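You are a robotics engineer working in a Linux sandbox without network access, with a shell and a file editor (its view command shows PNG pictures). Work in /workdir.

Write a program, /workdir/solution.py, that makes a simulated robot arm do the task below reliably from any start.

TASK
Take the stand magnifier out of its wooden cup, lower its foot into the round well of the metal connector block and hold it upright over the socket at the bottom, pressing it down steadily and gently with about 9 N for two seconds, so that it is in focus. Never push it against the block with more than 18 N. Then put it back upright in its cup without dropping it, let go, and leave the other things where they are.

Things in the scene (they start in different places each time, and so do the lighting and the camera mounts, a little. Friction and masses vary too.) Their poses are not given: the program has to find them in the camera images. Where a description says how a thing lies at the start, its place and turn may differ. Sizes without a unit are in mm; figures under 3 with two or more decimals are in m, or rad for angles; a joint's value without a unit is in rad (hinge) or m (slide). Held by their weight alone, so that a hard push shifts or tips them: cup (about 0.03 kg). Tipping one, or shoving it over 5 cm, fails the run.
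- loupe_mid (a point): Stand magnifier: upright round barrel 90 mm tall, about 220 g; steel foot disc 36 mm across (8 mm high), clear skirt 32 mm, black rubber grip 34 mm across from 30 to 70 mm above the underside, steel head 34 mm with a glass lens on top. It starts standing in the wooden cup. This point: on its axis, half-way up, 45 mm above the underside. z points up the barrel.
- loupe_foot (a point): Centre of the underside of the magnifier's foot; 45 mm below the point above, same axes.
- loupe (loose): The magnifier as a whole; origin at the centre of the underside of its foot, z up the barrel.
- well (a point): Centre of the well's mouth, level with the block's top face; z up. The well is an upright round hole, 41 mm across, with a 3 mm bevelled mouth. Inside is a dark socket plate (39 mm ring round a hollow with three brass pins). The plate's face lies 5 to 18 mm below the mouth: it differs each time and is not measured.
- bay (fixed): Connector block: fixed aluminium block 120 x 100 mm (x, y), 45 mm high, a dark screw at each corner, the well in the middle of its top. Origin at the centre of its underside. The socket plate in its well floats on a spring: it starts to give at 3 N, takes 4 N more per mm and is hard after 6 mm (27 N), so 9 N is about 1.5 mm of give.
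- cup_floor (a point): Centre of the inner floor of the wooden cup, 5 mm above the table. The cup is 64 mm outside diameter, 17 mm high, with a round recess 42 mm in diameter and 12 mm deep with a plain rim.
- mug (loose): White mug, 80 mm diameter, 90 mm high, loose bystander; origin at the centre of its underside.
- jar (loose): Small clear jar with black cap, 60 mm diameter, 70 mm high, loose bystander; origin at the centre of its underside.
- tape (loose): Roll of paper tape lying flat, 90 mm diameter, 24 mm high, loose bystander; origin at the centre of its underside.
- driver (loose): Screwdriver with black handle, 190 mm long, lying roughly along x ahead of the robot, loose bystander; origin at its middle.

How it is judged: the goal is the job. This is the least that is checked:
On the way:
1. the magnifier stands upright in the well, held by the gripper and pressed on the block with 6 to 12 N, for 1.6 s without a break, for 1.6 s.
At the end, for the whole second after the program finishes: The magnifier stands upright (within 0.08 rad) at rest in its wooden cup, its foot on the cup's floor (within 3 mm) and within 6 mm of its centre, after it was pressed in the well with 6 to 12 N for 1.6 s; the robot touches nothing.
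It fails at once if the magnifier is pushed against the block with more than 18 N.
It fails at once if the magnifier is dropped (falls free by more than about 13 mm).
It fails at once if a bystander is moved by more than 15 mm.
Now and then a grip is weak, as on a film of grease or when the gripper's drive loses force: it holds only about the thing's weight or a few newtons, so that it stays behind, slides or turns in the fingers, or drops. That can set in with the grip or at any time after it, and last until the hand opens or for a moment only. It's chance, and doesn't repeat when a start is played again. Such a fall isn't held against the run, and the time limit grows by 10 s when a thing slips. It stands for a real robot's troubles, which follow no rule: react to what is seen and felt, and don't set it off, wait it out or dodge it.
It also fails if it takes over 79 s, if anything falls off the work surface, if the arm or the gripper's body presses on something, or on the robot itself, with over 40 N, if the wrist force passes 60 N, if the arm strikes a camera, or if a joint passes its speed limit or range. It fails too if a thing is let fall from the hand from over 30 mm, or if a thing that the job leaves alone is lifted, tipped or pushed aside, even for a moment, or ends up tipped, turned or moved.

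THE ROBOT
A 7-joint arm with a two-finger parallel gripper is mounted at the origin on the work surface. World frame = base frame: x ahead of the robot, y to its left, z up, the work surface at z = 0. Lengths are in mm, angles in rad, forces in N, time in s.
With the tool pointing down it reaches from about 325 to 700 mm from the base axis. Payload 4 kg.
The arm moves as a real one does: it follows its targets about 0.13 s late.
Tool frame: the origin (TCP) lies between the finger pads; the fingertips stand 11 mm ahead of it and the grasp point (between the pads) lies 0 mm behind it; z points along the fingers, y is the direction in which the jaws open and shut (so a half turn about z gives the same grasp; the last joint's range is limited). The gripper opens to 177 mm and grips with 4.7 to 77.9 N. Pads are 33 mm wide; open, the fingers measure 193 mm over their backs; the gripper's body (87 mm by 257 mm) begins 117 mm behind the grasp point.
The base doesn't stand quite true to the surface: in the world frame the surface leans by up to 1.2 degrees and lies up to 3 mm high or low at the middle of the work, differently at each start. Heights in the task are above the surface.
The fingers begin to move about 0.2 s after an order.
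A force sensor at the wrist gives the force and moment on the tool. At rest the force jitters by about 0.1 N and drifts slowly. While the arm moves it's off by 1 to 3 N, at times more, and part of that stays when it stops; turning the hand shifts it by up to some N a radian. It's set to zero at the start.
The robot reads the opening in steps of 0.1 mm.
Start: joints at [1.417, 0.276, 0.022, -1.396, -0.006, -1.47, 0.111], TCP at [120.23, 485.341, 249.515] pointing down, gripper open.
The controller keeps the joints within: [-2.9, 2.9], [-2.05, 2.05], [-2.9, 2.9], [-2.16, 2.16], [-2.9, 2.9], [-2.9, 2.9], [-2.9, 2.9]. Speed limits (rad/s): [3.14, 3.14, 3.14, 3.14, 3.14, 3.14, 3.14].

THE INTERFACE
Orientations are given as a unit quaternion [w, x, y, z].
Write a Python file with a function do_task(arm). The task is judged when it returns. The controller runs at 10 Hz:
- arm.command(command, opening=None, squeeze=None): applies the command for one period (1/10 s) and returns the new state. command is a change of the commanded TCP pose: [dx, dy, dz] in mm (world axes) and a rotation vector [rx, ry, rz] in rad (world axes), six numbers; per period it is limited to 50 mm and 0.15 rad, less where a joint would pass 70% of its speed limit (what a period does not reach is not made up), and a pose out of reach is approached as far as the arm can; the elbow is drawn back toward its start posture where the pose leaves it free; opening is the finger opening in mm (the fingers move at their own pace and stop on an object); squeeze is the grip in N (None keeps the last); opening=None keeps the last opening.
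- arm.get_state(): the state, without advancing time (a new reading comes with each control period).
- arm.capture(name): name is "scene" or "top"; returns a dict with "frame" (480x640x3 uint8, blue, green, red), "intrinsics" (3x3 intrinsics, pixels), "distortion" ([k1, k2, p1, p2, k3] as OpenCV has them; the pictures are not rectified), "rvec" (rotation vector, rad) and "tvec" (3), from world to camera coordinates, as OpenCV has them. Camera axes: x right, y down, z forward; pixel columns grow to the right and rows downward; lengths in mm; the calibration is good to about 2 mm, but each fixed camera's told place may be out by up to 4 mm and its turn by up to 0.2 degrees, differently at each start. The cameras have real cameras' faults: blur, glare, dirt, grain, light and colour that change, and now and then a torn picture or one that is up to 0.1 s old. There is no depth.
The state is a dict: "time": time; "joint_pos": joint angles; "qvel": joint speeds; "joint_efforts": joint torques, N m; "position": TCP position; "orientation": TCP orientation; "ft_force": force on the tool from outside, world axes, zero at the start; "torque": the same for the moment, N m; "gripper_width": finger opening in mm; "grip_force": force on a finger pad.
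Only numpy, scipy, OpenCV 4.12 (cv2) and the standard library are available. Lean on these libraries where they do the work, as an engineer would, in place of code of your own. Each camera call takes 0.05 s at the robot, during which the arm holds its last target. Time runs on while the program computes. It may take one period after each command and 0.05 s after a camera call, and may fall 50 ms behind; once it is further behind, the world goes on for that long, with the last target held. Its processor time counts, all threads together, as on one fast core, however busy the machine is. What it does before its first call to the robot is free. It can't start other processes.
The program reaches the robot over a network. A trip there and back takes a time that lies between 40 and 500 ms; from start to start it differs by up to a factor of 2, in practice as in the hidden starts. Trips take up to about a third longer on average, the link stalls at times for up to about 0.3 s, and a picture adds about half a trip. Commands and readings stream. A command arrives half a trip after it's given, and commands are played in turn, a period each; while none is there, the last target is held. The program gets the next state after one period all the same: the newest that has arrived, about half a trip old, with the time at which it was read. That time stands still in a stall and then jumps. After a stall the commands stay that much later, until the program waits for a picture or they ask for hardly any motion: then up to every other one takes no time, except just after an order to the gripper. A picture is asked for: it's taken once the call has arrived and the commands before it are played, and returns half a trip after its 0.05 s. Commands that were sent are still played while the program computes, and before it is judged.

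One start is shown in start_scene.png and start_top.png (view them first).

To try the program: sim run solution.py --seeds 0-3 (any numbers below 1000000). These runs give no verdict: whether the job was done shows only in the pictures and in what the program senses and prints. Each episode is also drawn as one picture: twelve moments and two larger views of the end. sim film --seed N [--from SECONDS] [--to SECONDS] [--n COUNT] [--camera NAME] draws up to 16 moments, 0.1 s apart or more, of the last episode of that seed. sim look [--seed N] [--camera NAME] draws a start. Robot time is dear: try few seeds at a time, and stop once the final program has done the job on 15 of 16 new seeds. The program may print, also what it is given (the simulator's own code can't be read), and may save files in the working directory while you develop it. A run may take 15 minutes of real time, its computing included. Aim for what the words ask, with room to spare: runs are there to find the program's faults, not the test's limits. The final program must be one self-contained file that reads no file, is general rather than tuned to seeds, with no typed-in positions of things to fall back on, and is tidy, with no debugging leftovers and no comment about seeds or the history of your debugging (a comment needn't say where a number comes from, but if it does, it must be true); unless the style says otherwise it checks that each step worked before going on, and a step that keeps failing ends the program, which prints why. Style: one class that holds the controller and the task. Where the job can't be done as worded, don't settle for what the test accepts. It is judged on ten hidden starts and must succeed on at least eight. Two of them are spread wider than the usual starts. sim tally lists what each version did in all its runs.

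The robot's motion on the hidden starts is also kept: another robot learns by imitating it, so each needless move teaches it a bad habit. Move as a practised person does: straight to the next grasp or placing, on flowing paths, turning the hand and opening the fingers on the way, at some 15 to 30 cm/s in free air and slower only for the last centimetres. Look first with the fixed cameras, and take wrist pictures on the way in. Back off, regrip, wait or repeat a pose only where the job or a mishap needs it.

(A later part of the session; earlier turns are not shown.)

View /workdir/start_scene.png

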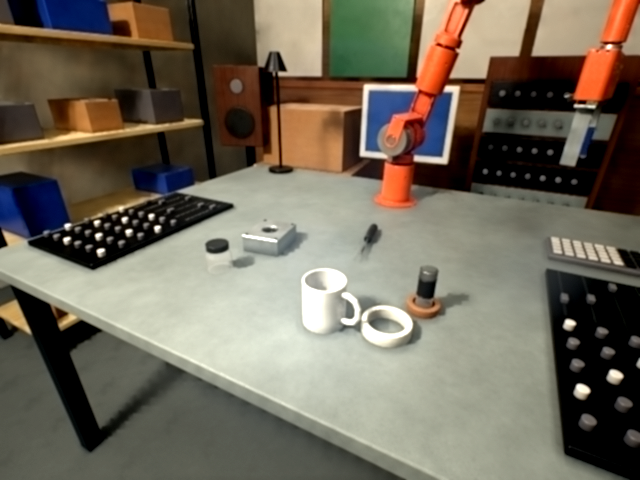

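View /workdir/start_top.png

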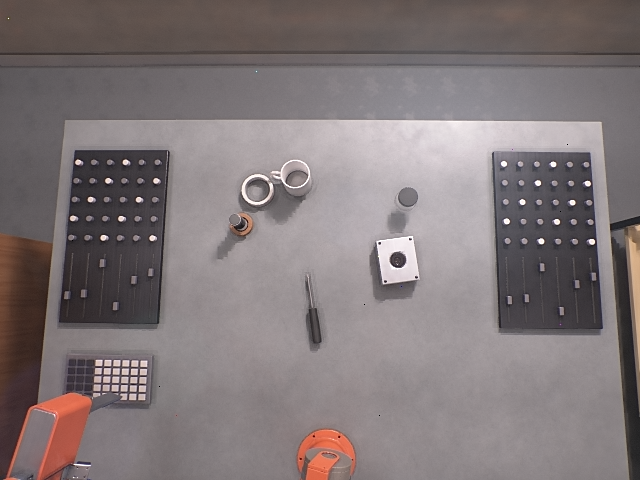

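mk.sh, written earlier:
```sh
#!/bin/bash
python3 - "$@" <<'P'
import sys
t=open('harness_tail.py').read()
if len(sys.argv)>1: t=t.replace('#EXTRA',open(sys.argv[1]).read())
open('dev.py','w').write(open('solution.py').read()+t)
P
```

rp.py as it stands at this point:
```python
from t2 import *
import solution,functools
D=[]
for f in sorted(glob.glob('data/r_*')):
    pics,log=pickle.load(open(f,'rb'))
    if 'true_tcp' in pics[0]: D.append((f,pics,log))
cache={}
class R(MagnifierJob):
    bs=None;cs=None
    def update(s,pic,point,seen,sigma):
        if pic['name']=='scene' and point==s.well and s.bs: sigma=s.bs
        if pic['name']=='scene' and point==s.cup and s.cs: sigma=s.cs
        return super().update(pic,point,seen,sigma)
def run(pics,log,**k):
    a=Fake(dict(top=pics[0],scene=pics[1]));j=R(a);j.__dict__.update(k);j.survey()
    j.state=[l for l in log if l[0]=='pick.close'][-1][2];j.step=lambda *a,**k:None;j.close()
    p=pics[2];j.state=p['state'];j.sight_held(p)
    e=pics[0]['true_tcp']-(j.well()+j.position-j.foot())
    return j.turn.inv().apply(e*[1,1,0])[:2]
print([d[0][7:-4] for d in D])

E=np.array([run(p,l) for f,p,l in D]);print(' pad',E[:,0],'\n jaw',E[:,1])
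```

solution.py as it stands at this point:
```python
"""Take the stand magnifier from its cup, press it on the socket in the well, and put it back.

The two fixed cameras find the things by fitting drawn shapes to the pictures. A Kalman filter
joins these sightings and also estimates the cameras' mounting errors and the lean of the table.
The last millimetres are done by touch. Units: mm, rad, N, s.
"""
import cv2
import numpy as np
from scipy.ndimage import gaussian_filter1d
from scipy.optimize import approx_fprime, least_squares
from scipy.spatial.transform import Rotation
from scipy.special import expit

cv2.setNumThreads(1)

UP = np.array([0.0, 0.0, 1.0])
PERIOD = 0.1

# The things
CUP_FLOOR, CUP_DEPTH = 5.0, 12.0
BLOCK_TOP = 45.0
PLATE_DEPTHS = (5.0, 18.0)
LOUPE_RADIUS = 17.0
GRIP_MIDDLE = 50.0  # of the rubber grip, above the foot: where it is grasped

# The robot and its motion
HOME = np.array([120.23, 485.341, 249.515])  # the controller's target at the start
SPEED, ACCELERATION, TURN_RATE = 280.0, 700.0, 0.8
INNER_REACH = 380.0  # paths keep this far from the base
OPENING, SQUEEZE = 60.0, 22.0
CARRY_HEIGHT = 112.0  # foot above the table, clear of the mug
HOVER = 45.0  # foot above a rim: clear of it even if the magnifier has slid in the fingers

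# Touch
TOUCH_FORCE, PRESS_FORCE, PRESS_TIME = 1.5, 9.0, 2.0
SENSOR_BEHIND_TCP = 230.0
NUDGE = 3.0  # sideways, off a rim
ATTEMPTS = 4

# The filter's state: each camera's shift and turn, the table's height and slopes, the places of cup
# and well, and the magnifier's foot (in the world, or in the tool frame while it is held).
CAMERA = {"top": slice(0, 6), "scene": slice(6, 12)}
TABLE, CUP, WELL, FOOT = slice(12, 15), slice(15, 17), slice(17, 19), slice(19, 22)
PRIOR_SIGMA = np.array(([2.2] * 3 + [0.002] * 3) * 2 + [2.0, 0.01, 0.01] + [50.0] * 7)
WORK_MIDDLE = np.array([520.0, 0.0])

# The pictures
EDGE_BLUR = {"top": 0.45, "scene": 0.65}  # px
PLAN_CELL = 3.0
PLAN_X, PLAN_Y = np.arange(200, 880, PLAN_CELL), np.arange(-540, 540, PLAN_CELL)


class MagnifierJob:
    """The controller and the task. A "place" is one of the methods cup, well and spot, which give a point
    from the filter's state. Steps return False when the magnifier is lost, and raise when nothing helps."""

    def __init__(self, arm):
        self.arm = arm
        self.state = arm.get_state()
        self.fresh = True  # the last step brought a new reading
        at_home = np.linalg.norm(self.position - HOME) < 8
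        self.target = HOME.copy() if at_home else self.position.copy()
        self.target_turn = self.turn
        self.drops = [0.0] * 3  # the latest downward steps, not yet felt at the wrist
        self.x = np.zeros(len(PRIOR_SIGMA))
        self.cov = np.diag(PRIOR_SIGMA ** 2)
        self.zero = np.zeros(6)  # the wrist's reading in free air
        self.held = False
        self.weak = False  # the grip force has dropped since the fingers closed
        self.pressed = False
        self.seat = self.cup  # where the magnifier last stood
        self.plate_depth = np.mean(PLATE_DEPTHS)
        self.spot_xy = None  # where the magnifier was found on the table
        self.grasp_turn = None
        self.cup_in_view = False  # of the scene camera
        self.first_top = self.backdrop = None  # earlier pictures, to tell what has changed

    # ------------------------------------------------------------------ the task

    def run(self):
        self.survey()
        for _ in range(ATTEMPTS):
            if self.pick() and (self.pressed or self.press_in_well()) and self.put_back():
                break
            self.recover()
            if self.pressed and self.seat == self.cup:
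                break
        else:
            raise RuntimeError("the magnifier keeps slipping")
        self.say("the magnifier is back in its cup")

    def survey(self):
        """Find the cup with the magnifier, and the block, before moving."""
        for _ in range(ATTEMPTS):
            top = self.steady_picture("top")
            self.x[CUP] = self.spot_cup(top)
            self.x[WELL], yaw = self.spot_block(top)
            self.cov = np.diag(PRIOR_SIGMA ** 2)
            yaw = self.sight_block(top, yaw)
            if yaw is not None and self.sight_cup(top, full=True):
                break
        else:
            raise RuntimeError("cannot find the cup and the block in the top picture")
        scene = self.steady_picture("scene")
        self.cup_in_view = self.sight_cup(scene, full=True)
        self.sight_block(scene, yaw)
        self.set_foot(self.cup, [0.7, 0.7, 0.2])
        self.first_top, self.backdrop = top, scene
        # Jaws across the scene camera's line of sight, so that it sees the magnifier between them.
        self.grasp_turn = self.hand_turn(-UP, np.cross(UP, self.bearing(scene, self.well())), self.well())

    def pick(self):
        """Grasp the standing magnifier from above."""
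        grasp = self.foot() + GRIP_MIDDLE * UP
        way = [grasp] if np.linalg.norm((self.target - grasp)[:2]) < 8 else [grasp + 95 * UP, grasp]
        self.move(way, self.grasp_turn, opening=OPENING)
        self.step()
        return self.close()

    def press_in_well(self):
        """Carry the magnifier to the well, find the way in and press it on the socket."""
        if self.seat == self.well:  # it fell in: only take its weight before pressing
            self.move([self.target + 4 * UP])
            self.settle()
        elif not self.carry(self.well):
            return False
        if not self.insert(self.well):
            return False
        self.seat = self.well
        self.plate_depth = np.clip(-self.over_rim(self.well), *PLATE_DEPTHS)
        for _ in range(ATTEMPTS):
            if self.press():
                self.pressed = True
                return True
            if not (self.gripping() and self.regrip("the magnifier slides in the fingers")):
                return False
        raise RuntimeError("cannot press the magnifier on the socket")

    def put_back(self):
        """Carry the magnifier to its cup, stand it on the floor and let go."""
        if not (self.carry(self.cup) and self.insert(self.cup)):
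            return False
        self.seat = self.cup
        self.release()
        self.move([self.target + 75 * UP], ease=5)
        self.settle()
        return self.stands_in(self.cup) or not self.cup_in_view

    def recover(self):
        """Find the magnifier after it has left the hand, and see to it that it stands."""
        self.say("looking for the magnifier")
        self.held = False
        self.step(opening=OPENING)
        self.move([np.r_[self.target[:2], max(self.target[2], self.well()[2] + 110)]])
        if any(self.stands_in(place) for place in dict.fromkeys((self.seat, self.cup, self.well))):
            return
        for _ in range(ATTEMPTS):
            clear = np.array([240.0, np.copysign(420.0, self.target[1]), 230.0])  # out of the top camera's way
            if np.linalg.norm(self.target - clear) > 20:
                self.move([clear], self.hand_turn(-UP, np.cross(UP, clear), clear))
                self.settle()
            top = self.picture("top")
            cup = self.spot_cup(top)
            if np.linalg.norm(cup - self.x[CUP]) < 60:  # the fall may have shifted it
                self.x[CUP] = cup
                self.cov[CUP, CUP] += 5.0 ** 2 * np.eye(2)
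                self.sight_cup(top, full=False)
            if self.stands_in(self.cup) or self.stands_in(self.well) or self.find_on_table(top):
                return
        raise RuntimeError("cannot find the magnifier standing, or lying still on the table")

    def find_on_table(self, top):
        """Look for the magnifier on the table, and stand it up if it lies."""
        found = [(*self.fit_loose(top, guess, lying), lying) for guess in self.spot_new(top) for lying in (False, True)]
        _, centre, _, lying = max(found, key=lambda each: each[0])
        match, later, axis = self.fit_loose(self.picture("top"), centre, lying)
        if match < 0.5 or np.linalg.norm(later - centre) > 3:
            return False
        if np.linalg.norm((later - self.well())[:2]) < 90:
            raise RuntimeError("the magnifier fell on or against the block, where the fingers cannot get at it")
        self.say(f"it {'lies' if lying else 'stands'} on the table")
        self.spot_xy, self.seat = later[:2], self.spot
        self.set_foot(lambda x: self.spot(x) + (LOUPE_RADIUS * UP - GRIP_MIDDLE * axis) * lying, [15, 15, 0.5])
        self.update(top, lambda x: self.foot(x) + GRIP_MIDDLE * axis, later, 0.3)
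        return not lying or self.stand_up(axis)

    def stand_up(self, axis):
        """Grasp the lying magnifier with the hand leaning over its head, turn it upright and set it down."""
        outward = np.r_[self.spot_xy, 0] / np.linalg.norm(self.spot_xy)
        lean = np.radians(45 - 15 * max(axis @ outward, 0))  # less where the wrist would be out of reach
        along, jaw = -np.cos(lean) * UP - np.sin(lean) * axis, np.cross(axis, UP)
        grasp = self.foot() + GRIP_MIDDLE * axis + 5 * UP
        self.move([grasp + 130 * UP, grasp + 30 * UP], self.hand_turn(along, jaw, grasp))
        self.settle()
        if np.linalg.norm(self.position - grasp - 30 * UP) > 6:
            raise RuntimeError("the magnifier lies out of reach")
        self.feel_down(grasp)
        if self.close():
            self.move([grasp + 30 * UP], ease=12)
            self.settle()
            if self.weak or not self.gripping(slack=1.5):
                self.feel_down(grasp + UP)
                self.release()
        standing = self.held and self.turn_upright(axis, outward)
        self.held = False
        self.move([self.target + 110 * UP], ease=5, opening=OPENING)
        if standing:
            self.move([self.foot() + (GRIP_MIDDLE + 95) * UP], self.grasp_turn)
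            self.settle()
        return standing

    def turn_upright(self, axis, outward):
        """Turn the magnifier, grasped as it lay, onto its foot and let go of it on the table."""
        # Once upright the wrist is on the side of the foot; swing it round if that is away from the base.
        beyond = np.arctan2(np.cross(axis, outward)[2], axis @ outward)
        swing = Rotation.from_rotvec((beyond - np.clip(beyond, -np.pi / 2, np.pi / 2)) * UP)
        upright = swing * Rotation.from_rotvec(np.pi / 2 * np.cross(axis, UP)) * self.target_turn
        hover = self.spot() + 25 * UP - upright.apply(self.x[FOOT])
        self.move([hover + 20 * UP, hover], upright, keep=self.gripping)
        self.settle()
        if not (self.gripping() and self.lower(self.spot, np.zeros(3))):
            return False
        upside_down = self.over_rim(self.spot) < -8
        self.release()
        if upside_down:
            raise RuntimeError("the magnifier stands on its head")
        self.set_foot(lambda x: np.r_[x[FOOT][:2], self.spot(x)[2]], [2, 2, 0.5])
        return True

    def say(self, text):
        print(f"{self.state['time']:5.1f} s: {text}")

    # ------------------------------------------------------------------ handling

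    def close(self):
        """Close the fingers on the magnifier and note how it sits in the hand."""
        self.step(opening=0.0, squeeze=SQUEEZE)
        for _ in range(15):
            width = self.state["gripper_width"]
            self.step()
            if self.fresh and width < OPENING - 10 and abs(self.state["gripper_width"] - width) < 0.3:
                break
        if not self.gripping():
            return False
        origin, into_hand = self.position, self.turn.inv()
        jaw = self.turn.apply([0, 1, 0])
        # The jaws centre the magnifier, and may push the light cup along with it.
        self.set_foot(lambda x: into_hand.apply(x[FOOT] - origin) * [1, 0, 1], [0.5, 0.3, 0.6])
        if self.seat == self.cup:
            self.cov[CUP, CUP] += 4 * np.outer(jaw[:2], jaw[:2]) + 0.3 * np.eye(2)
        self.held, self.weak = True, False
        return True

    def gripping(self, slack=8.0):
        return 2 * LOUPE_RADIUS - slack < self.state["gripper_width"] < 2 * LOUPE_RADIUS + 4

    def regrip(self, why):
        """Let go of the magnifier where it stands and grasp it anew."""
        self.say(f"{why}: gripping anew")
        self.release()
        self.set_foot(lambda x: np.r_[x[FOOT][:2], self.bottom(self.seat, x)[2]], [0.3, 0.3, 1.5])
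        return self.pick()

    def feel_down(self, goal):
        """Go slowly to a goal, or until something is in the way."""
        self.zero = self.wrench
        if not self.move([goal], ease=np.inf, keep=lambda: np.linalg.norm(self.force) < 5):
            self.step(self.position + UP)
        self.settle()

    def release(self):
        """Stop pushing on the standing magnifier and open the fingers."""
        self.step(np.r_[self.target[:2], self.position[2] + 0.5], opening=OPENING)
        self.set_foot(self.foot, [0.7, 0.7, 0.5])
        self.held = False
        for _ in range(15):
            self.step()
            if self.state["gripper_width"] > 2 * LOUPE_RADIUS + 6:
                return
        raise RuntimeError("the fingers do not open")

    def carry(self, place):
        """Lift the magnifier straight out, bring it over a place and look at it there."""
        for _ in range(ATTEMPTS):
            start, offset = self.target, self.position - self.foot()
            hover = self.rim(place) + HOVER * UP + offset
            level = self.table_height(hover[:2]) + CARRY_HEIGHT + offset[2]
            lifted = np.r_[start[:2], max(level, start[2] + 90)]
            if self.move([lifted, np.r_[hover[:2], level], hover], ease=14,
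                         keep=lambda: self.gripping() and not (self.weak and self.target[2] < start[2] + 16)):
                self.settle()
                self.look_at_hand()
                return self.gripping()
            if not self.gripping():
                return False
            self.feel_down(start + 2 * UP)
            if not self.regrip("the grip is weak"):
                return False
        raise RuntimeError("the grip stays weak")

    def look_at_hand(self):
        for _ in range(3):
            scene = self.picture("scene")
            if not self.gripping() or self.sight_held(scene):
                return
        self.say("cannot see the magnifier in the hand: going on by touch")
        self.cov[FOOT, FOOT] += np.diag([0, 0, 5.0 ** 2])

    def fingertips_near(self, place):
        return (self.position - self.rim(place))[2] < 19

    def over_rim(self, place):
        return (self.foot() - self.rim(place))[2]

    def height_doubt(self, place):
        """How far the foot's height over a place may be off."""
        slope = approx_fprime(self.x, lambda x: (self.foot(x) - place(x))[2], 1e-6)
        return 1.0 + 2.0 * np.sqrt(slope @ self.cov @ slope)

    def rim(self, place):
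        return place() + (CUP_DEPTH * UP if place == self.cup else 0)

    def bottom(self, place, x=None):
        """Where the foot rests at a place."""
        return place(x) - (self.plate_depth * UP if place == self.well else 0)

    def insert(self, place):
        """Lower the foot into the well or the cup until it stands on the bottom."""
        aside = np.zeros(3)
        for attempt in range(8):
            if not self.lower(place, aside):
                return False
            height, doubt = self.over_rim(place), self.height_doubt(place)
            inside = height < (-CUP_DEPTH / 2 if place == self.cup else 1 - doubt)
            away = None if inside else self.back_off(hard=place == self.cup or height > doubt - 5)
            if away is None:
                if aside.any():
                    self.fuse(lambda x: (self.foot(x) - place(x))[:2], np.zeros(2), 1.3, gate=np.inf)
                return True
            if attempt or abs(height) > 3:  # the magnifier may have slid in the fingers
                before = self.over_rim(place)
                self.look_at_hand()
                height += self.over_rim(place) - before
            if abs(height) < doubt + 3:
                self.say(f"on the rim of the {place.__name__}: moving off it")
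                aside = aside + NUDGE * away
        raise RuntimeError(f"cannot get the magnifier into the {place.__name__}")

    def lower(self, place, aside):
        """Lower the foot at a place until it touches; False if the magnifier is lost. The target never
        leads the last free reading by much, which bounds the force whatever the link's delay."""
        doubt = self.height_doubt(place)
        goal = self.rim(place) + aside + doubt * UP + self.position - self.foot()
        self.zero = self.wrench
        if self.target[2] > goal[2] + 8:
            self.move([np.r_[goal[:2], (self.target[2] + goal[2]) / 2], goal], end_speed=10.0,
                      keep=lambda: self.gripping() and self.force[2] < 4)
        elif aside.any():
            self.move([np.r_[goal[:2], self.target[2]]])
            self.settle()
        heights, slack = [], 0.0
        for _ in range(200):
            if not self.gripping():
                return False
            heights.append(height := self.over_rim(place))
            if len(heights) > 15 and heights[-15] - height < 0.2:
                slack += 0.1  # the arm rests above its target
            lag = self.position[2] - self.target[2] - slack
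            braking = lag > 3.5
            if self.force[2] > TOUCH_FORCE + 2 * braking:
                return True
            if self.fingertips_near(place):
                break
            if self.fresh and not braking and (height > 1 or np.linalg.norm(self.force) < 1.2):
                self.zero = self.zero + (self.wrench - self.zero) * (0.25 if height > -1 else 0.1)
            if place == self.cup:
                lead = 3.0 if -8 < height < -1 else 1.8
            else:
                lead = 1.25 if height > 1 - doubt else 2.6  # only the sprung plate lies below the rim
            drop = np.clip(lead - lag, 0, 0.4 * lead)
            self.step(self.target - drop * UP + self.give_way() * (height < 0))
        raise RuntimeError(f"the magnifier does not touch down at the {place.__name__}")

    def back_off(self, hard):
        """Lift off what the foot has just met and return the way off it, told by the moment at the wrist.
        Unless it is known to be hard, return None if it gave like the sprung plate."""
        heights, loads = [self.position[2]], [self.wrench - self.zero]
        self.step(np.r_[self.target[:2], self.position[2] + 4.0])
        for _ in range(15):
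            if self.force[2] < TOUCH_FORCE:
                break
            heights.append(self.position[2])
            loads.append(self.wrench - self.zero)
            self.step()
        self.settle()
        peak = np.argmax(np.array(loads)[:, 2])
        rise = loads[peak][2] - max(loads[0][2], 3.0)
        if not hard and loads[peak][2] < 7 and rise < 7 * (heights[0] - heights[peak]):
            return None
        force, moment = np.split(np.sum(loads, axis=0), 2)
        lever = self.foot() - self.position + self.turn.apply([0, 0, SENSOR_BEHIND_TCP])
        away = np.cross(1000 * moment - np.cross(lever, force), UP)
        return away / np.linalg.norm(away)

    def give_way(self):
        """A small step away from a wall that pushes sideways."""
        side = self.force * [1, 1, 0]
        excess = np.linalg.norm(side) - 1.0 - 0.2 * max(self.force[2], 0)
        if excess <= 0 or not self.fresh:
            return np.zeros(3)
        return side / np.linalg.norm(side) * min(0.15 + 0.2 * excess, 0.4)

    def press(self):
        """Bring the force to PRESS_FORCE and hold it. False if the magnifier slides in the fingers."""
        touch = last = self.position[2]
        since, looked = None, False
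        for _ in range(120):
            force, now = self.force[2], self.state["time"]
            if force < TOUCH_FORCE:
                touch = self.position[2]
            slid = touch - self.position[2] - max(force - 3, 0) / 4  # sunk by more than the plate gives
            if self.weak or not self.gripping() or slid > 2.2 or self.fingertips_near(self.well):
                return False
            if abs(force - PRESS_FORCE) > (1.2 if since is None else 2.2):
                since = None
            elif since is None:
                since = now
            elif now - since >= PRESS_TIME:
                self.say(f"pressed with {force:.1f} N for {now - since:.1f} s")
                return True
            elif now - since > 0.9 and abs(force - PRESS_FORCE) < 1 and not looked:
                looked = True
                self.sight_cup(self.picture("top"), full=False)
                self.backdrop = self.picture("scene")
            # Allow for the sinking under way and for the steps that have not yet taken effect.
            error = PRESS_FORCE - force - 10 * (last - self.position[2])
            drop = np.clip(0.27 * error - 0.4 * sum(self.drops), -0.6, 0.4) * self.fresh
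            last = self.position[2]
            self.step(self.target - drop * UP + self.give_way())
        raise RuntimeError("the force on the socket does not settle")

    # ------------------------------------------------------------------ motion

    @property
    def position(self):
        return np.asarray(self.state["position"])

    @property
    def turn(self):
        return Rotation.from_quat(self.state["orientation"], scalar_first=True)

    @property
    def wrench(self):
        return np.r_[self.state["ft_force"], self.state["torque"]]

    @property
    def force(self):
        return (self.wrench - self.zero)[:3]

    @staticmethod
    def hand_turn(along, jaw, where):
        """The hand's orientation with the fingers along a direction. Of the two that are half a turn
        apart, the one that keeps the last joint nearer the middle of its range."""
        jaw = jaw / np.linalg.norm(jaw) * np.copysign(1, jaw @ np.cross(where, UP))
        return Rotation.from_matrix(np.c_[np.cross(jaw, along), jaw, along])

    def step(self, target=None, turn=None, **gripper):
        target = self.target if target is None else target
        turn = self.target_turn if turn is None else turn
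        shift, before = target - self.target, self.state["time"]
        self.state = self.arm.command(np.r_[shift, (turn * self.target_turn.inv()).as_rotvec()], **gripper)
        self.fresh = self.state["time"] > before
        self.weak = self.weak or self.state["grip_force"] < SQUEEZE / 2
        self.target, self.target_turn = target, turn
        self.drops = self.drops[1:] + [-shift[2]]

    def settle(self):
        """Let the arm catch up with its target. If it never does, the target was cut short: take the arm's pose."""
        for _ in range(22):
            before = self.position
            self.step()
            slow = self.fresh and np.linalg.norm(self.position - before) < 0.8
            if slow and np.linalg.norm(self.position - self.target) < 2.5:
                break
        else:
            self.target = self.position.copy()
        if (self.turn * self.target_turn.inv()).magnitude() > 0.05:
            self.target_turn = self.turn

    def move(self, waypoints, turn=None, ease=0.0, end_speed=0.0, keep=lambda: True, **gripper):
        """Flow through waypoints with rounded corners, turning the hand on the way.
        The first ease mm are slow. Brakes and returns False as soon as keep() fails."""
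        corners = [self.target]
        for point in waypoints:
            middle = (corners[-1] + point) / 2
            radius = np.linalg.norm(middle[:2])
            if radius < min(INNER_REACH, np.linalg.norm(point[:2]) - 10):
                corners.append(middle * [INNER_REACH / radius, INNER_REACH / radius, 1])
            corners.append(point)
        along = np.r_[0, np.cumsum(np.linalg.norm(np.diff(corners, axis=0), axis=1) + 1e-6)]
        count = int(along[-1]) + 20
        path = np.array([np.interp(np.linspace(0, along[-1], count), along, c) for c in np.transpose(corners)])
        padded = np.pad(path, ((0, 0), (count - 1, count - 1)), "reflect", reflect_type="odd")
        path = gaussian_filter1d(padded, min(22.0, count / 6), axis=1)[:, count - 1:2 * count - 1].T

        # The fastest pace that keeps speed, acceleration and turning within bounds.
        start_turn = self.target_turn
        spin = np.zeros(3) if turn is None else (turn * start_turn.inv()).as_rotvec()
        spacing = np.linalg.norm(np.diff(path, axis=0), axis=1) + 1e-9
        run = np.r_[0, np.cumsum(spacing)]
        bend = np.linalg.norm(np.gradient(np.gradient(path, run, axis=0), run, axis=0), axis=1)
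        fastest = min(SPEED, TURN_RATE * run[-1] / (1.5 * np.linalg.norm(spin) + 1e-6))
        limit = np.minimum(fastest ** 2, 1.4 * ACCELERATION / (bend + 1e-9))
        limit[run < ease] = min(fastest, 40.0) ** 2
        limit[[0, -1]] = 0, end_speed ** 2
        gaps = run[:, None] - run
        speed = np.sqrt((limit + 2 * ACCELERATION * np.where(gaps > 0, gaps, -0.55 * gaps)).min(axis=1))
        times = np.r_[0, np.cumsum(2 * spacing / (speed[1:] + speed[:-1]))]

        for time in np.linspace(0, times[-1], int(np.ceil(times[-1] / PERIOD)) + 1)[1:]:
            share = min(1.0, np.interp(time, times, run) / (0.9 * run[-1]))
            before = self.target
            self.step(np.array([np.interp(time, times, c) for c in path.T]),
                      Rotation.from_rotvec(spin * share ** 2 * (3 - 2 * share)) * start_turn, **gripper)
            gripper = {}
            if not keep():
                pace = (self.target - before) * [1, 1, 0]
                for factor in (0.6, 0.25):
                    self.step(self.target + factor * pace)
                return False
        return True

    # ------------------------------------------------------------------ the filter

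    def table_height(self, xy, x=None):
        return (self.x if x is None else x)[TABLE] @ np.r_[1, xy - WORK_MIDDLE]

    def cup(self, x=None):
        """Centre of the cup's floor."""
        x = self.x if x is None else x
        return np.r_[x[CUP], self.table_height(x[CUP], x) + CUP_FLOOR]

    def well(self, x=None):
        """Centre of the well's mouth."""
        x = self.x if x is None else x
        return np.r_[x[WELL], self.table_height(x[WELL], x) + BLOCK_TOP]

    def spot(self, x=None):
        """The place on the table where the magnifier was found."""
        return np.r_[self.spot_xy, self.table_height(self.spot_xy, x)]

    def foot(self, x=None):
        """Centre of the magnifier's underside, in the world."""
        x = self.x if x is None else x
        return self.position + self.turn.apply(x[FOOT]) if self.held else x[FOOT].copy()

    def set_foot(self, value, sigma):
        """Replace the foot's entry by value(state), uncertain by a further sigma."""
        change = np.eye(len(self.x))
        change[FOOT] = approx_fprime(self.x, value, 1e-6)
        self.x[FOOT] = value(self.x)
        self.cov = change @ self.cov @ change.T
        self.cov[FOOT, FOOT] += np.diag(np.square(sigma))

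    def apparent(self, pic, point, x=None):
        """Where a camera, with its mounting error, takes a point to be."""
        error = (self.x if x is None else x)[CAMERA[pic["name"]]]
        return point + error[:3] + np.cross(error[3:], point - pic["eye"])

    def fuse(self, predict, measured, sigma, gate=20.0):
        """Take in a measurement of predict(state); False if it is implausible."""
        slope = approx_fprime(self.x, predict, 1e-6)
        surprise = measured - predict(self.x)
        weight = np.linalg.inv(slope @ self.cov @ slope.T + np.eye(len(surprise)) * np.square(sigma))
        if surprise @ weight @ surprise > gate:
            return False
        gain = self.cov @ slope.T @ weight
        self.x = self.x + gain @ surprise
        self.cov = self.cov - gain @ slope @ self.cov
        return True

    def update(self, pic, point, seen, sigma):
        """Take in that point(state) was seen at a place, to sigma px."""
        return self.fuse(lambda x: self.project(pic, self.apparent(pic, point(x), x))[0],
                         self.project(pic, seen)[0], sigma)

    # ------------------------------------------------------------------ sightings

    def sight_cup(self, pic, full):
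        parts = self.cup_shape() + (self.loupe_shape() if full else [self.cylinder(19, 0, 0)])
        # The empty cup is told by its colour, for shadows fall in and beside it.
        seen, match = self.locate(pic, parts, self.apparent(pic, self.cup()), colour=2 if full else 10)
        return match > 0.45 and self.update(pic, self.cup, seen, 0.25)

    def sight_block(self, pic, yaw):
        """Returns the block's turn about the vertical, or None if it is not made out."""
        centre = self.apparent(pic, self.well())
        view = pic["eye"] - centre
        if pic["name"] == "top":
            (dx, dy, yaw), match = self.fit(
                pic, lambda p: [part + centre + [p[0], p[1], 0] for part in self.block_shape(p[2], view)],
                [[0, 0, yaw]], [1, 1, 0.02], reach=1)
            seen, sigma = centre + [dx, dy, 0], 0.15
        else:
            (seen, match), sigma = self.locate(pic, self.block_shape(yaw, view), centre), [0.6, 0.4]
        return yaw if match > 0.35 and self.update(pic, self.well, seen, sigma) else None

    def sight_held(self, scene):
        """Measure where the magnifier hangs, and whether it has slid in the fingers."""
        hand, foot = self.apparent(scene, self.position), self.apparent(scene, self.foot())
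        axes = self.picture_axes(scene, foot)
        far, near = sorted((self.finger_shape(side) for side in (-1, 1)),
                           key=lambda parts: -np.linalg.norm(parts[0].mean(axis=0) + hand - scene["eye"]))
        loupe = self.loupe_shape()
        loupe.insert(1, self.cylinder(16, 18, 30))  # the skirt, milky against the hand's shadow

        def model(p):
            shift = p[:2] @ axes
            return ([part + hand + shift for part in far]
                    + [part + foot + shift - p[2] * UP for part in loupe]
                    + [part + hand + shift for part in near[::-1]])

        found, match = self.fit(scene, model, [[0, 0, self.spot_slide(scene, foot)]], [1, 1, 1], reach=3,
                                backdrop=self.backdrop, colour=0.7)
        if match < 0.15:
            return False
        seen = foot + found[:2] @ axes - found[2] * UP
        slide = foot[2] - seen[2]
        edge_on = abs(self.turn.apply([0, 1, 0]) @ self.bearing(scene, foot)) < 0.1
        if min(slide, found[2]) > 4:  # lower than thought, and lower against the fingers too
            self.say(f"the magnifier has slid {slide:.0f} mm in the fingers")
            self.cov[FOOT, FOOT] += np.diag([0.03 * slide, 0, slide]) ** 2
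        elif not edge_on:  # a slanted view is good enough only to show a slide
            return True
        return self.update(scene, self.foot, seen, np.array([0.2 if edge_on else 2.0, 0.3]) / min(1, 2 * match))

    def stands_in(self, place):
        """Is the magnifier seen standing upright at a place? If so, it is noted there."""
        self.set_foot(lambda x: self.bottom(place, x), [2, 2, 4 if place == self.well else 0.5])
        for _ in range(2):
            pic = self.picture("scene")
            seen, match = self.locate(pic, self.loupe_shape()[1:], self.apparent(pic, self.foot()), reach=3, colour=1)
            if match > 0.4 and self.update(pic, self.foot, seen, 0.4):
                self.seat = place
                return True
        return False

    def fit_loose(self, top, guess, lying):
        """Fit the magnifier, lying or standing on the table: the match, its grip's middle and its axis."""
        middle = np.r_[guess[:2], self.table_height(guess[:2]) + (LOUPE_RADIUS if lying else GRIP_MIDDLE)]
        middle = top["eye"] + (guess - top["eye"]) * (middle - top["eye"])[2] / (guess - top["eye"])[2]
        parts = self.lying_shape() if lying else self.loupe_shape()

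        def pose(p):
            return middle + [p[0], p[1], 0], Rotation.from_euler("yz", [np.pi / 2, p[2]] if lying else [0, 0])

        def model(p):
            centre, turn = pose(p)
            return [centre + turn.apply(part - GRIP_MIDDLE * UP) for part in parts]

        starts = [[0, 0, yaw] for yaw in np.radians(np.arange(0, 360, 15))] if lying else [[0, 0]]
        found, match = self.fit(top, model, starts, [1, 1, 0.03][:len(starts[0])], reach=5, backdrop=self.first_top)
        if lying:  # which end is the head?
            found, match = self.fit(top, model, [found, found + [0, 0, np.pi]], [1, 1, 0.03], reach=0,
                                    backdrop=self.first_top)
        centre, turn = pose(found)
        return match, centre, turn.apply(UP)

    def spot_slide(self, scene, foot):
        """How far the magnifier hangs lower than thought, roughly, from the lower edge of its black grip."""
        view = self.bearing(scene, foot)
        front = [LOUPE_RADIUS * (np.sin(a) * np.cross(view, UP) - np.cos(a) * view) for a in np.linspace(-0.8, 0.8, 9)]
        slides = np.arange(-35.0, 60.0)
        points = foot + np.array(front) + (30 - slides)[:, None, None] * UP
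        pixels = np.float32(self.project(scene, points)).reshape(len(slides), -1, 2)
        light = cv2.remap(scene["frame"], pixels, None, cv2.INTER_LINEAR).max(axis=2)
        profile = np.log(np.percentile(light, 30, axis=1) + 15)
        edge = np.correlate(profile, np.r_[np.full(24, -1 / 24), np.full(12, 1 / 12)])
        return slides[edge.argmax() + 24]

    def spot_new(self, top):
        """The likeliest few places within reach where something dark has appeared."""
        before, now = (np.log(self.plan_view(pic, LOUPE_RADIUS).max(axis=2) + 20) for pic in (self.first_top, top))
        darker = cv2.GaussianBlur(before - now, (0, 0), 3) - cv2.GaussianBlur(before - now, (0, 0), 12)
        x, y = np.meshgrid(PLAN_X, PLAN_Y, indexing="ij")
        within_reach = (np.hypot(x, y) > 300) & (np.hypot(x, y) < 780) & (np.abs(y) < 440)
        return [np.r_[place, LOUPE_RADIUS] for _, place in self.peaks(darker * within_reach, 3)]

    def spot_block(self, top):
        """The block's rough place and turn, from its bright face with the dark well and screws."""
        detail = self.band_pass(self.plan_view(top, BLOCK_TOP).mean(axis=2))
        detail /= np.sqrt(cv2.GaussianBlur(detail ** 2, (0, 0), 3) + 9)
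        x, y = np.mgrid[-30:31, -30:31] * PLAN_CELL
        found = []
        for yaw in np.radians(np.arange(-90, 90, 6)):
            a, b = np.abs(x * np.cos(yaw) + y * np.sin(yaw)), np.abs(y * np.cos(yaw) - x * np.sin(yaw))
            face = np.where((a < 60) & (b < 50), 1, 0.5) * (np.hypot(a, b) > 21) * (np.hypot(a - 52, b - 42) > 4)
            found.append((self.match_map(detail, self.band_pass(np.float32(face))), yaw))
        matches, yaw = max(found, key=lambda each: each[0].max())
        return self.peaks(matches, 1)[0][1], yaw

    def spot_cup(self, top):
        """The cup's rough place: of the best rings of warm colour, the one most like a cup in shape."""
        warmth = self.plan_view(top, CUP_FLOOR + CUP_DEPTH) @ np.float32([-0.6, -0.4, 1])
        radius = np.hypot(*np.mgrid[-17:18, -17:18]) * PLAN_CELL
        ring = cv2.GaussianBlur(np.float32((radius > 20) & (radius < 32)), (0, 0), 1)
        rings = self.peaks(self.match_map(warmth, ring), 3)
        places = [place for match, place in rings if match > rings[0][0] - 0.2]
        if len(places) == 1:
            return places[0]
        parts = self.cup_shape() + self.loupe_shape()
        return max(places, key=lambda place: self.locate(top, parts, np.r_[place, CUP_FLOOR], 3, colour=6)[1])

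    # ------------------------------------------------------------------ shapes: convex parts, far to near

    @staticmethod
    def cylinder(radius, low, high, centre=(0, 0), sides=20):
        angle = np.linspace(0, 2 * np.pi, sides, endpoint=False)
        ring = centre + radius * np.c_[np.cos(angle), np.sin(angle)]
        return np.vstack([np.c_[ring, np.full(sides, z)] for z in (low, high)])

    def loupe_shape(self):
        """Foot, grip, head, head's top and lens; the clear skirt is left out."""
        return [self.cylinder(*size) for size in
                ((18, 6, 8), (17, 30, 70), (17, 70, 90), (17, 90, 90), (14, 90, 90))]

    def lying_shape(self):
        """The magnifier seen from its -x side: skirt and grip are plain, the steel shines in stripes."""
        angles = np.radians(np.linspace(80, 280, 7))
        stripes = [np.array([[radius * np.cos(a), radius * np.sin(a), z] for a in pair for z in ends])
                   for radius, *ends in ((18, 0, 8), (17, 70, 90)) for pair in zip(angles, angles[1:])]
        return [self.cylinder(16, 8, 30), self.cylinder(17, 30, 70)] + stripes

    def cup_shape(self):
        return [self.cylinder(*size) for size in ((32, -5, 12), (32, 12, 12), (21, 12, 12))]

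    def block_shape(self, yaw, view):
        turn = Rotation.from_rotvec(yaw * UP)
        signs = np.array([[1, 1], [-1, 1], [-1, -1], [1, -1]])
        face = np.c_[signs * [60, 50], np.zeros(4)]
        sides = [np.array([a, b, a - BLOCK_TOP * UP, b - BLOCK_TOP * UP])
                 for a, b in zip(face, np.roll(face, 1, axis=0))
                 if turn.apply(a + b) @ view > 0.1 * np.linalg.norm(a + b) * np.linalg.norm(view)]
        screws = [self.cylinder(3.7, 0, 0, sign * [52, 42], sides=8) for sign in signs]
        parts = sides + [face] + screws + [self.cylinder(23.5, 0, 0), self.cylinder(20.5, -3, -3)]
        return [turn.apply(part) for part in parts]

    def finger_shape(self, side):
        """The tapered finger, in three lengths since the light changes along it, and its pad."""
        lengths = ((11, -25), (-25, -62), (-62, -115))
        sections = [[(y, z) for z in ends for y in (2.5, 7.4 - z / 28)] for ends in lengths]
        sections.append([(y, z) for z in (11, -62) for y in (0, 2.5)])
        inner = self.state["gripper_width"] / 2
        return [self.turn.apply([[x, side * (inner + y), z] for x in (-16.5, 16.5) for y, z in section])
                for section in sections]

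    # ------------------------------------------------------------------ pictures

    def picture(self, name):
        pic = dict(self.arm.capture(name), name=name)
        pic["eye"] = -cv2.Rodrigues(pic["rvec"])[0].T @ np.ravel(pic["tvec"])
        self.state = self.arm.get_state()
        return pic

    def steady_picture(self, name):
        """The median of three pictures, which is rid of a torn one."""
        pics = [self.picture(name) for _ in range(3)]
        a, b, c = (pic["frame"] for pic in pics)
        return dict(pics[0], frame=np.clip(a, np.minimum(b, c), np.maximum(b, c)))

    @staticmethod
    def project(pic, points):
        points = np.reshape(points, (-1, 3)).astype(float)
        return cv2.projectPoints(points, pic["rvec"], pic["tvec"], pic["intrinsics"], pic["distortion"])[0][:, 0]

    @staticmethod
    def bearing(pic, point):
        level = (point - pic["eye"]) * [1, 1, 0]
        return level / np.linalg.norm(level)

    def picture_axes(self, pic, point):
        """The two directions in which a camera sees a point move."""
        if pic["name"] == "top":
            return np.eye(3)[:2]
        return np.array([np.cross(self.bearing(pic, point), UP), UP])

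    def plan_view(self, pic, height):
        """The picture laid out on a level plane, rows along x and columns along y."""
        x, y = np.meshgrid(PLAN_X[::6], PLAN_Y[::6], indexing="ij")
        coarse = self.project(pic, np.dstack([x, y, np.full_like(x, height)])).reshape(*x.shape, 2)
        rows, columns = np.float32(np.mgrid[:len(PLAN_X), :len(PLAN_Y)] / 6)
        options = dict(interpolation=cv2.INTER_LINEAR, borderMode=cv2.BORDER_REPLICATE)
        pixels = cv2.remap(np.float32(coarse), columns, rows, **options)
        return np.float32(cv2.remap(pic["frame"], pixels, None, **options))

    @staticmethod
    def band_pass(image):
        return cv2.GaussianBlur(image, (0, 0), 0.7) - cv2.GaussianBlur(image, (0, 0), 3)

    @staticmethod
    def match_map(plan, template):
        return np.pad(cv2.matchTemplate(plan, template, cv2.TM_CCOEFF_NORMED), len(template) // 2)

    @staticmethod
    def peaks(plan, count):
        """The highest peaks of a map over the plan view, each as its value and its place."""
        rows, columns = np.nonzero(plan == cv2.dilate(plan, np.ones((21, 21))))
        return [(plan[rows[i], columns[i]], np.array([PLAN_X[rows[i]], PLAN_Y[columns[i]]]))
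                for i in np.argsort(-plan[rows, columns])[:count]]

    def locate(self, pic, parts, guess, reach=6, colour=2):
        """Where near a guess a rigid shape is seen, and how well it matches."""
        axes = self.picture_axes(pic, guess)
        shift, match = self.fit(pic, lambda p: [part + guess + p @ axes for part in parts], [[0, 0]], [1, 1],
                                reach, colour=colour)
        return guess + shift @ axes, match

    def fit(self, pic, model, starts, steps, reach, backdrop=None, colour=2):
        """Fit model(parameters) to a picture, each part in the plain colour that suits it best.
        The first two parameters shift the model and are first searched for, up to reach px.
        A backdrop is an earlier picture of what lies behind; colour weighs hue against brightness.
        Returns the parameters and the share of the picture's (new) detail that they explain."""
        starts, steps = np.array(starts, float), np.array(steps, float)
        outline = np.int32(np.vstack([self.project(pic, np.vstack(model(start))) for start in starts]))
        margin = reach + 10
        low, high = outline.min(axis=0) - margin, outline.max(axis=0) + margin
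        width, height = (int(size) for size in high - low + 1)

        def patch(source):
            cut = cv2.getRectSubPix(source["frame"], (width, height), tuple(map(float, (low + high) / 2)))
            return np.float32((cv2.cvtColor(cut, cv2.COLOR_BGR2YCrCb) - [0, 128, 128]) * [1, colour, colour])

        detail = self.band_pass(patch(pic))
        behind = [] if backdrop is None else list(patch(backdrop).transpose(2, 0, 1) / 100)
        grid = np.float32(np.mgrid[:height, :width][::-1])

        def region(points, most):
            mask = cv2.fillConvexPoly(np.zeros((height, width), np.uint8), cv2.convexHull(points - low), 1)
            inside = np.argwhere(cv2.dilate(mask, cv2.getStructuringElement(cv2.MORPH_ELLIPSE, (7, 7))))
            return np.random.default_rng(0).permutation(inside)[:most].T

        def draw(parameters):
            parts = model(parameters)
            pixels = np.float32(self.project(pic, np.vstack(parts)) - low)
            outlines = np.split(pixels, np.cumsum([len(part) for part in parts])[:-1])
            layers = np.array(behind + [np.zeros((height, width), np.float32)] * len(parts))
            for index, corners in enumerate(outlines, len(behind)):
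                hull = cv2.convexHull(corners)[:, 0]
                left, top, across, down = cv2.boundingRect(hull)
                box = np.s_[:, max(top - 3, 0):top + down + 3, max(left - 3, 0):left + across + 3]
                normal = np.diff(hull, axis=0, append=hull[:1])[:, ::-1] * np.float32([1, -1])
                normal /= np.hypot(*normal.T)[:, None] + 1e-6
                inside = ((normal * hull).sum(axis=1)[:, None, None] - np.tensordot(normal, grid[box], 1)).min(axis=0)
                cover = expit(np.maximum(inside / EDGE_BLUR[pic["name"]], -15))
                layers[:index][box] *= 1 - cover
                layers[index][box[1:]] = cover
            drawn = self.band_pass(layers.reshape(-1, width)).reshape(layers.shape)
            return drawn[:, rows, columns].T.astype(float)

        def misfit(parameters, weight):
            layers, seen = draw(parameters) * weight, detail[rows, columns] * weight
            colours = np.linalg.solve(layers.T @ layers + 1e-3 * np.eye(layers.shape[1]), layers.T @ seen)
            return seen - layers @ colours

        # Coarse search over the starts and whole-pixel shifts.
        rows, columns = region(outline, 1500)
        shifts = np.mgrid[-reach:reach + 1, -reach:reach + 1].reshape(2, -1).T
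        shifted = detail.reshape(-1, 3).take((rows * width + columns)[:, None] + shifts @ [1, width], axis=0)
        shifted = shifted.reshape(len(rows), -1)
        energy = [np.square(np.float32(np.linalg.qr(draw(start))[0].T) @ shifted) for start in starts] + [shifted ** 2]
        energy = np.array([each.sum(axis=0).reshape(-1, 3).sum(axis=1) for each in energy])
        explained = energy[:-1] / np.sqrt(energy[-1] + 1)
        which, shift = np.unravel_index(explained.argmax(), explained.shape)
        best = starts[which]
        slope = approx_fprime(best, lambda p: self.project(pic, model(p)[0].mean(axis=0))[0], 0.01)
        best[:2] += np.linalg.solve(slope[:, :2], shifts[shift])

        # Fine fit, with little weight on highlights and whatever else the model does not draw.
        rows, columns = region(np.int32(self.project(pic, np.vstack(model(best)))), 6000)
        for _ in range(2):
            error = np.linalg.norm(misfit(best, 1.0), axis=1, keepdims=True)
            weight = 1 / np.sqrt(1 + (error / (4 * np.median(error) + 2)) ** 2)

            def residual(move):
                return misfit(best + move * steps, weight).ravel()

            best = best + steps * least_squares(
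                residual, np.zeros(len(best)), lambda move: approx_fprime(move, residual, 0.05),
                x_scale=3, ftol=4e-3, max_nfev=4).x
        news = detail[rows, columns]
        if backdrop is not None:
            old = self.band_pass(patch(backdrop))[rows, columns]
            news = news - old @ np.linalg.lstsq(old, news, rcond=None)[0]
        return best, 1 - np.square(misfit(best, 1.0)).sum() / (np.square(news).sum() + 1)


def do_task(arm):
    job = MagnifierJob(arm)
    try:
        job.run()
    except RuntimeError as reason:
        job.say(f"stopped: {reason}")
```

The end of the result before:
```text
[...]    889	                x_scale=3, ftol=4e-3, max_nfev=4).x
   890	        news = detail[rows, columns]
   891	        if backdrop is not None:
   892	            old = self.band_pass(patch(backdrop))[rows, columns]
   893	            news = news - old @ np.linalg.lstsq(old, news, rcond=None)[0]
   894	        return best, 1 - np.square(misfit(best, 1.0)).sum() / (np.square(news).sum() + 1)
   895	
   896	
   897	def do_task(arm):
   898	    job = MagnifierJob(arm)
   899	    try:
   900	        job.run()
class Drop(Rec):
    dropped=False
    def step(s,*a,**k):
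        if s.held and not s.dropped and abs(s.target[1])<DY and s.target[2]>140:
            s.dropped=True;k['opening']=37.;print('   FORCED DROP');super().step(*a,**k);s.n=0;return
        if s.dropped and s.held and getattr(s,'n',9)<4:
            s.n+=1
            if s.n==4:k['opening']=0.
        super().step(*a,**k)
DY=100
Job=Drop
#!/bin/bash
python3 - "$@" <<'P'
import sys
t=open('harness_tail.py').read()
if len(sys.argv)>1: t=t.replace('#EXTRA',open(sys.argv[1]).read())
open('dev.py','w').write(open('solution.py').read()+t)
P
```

```bash
cd /workdir && cp solution.py solution_v_prev.bak && python3 - <<'P'
s=open('solution.py').read()
a=s.index('        return not lying or self.stand_up(axis)')
b=s.index('    def say(self, text):')
new='''        if lying:
            self.stand_up(axis)
        return not lying

    def stand_up(self, axis):
        """Grasp the lying magnifier with the hand leaning over its head, turn it upright and set it down."""
        outward = np.r_[self.spot_xy, 0] / np.linalg.norm(self.spot_xy)
        lean = np.radians(45 - 15 * max(axis @ outward, 0))  # less where the wrist would be out of reach
        along, jaw = -np.cos(lean) * UP - np.sin(lean) * axis, np.cross(axis, UP)
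        grasp = self.foot() + GRIP_MIDDLE * axis + 5 * UP
        self.move([grasp + 130 * UP, grasp + 30 * UP], self.hand_turn(along, jaw, grasp))
        self.settle()
        if np.linalg.norm(self.position - grasp - 30 * UP) > 6:
            raise RuntimeError("the magnifier lies out of reach")
        if self.lift_lying(grasp):
            self.turn_upright(axis, outward)
        self.held = False
        self.move([self.target + 110 * UP], ease=5, opening=OPENING)

    def lift_lying(self, grasp):
        """Close on the lying magnifier and raise it a little; grasp again on the spot if the grip is weak."""
        def firm():
            return self.gripping(slack=1.5) and not self.weak

        lying = self.x.copy(), self.cov.copy()
        for _ in range(ATTEMPTS):
            self.feel_down(grasp)
            if not self.close():
                break
            if self.move([grasp + 30 * UP], ease=12, keep=firm):
                self.settle()
                if firm():
                    return True
            self.say("the grip is weak: gripping anew")
            if self.gripping(slack=1.5):
                self.feel_down(grasp + 2 * UP)
            self.release()
            self.x, self.cov = (each.copy() for each in lying)
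        return False

    def turn_upright(self, axis, outward):
        """Turn the magnifier, grasped as it lay, onto its foot and let go of it on the table."""
        # Once upright the wrist is on the side of the foot; swing it round if that is away from the base.
        beyond = np.arctan2(np.cross(axis, outward)[2], axis @ outward)
        swing = Rotation.from_rotvec((beyond - np.clip(beyond, -np.pi / 2, np.pi / 2)) * UP)
        upright = swing * Rotation.from_rotvec(np.pi / 2 * np.cross(axis, UP)) * self.target_turn
        hover = self.spot() + 25 * UP - upright.apply(self.x[FOOT])
        self.move([hover + 20 * UP, hover], upright, keep=self.gripping)
        self.settle()
        if self.gripping() and self.lower(self.spot, np.zeros(3)):
            upside_down = self.over_rim(self.spot) < -8
            self.release()
            if upside_down:
                raise RuntimeError("the magnifier stands on its head")

'''
s=s[:a]+new+s[b:]
s=s.replace('"""Look for the magnifier on the table, and stand it up if it lies."""','"""Is the magnifier seen standing on the table? If it lies there, it is stood up for the next look."""')
open('solution.py','w').write(s)
P
python3 -c "import solution" && awk 'length>120' solution.py; ./mk.sh drop.py; sim run dev.py --seeds 61-62
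```

```text
seed 61: ran (41.59 s, 3.05 s of it while the program computed)
  peaks (forces smoothed over 0.04 s; joint_speed as a share of its limit): {'wrist_N': 4.51, 'joint_speed': 0.56}
  printed:
       FORCED DROP
      7.2 s: looking for the magnifier
     13.8 s: it lies on the table
       touch 28.3 spot True [0.45 0.11 2.1 ] [-0.89  0.03  1.79] doubt 7.5
     40.0 s: stopped: cannot find the magnifier standing, or lying still on the table
    data/r_461_245.pkl [461.36 245.74   4.97] [ 423.29 -120.78   43.17]
seed 62: ran (21.91 s, 1.0 s of it while the program computed)
  peaks (forces smoothed over 0.04 s; joint_speed as a share of its limit): {'wrist_N': 3.46, 'joint_speed': 0.65}
  printed:
       FORCED DROP
      8.1 s: looking for the magnifier
     14.4 s: it lies on the table
     20.4 s: stopped: the magnifier lies out of reach
    data/r_639_273.pkl [639.07 273.97  -0.69] [ 455.93 -218.46   47.59]
seed 61 drawn, picture: /workdir/pics/film_42_61.png
seed 62 drawn, picture: /workdir/pics/film_42_62.png
2 run
```

View /workdir/pics/film_42_61.png

View /workdir/pics/film_42_62.png

```bash
cd /workdir && cat harness_tail.py; cat rp.py | head -40
```

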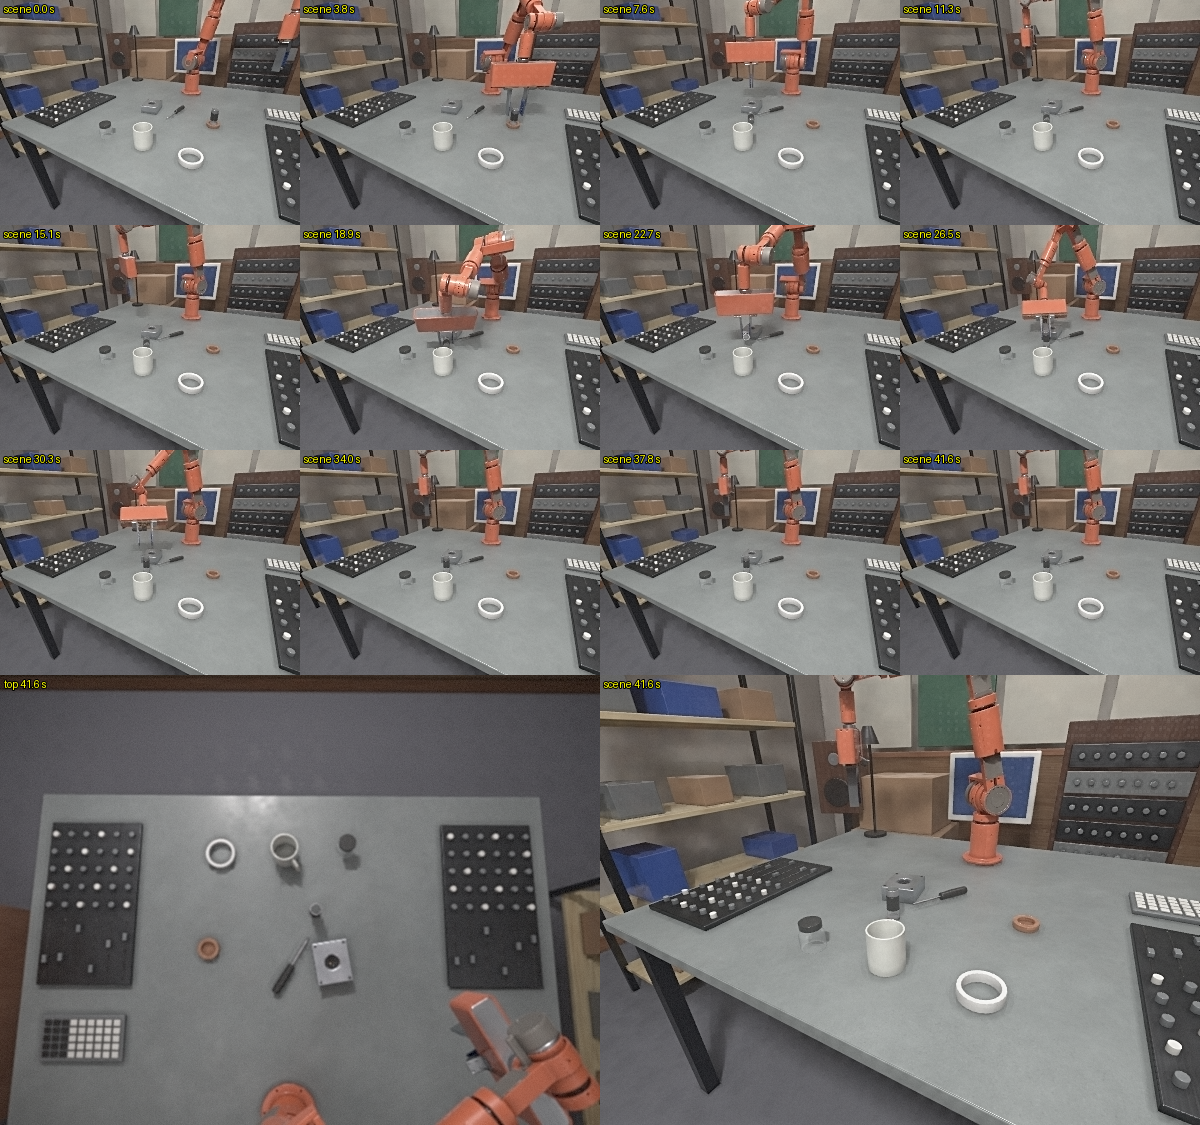

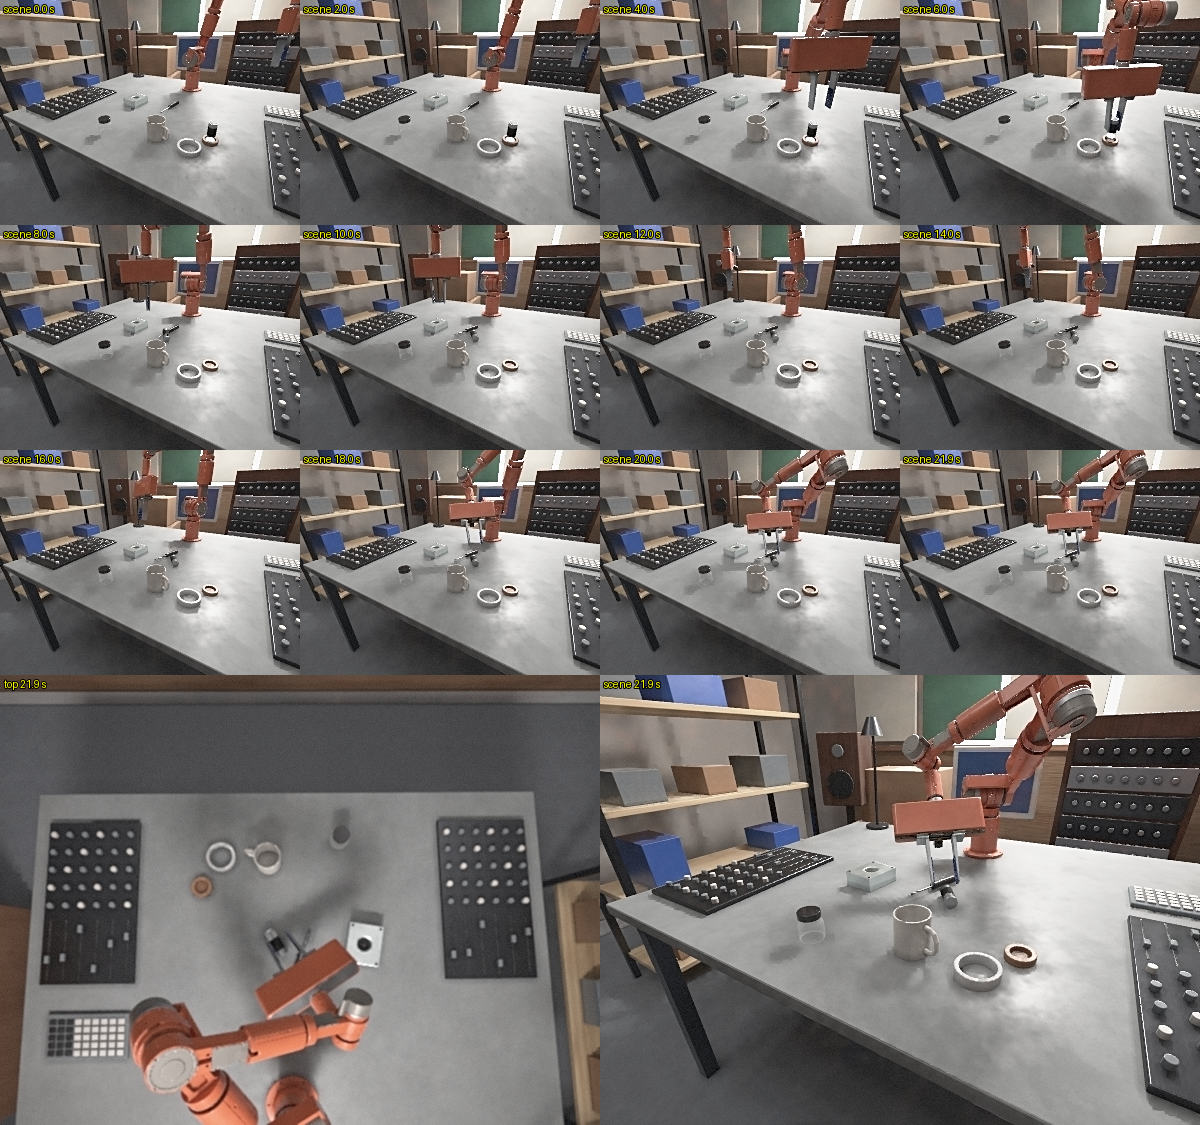

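```text


# ---- development recorder
import pickle, time as _t, traceback, sys
np.set_printoptions(precision=2, suppress=True, linewidth=200)
class Rec(MagnifierJob):
    log=None
    def __init__(s,arm):
        s.log=[];s.pics=[];super().__init__(arm)
    def step(s,*a,**k):
        super().step(*a,**k)
        f=sys._getframe(1); s.log.append((f.f_back.f_code.co_name+'.'+f.f_code.co_name,s.target.copy(),s.state,s.zero[:3].copy(),s.foot()-s.well(),s.foot()-s.cup()))
    def picture(s,n):
        p=super().picture(n); s.pics.append(dict(p,state=s.state,x=s.x.copy(),cov=s.cov.copy(),held=s.held)); return p
    def fit(s,pic,*a,**k):
        r=super().fit(pic,*a,**k)
        if VERB: print('   fit %.1f'%s.state['time'],pic['name'],r[0],'%.2f'%r[1])
        return r
    def update(s,*a):
        r=super().update(*a)
        if not r: print('   REJECTED',a[0]['name'],a[1].__name__)
        return r
    def lower(s,place,*a):
        r=super().lower(place,*a); print('   touch %.1f'%s.state['time'],place.__name__,r,s.foot()-place(),s.force,'doubt %.1f'%s.height_doubt(place)); return r
VERB=False
Job=Rec
#EXTRA
def do_task(arm):
    job=Job(arm)
    try: job.run()
    except RuntimeError as e: job.say(f"stopped: {e}")
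    except Exception: traceback.print_exc(file=sys.stdout)
    finally:
        n='data/r_%d_%d.pkl'%(job.x[15],job.x[16]); print(n,job.cup(),job.well())
        pickle.dump((job.pics,job.log),open(n,'wb'))
from t2 import *
import solution,functools
D=[]
for f in sorted(glob.glob('data/r_*')):
    pics,log=pickle.load(open(f,'rb'))
    if 'true_tcp' in pics[0]: D.append((f,pics,log))
cache={}
class R(MagnifierJob):
    bs=None;cs=None
    def update(s,pic,point,seen,sigma):
        if pic['name']=='scene' and point==s.well and s.bs: sigma=s.bs
        if pic['name']=='scene' and point==s.cup and s.cs: sigma=s.cs
        return super().update(pic,point,seen,sigma)
def run(pics,log,**k):
    a=Fake(dict(top=pics[0],scene=pics[1]));j=R(a);j.__dict__.update(k);j.survey()
    j.state=[l for l in log if l[0]=='pick.close'][-1][2];j.step=lambda *a,**k:None;j.close()
    p=pics[2];j.state=p['state'];j.sight_held(p)
    e=pics[0]['true_tcp']-(j.well()+j.position-j.foot())
    return j.turn.inv().apply(e*[1,1,0])[:2]
print([d[0][7:-4] for d in D])

E=np.array([run(p,l) for f,p,l in D]);print(' pad',E[:,0],'\n jaw',E[:,1])
```

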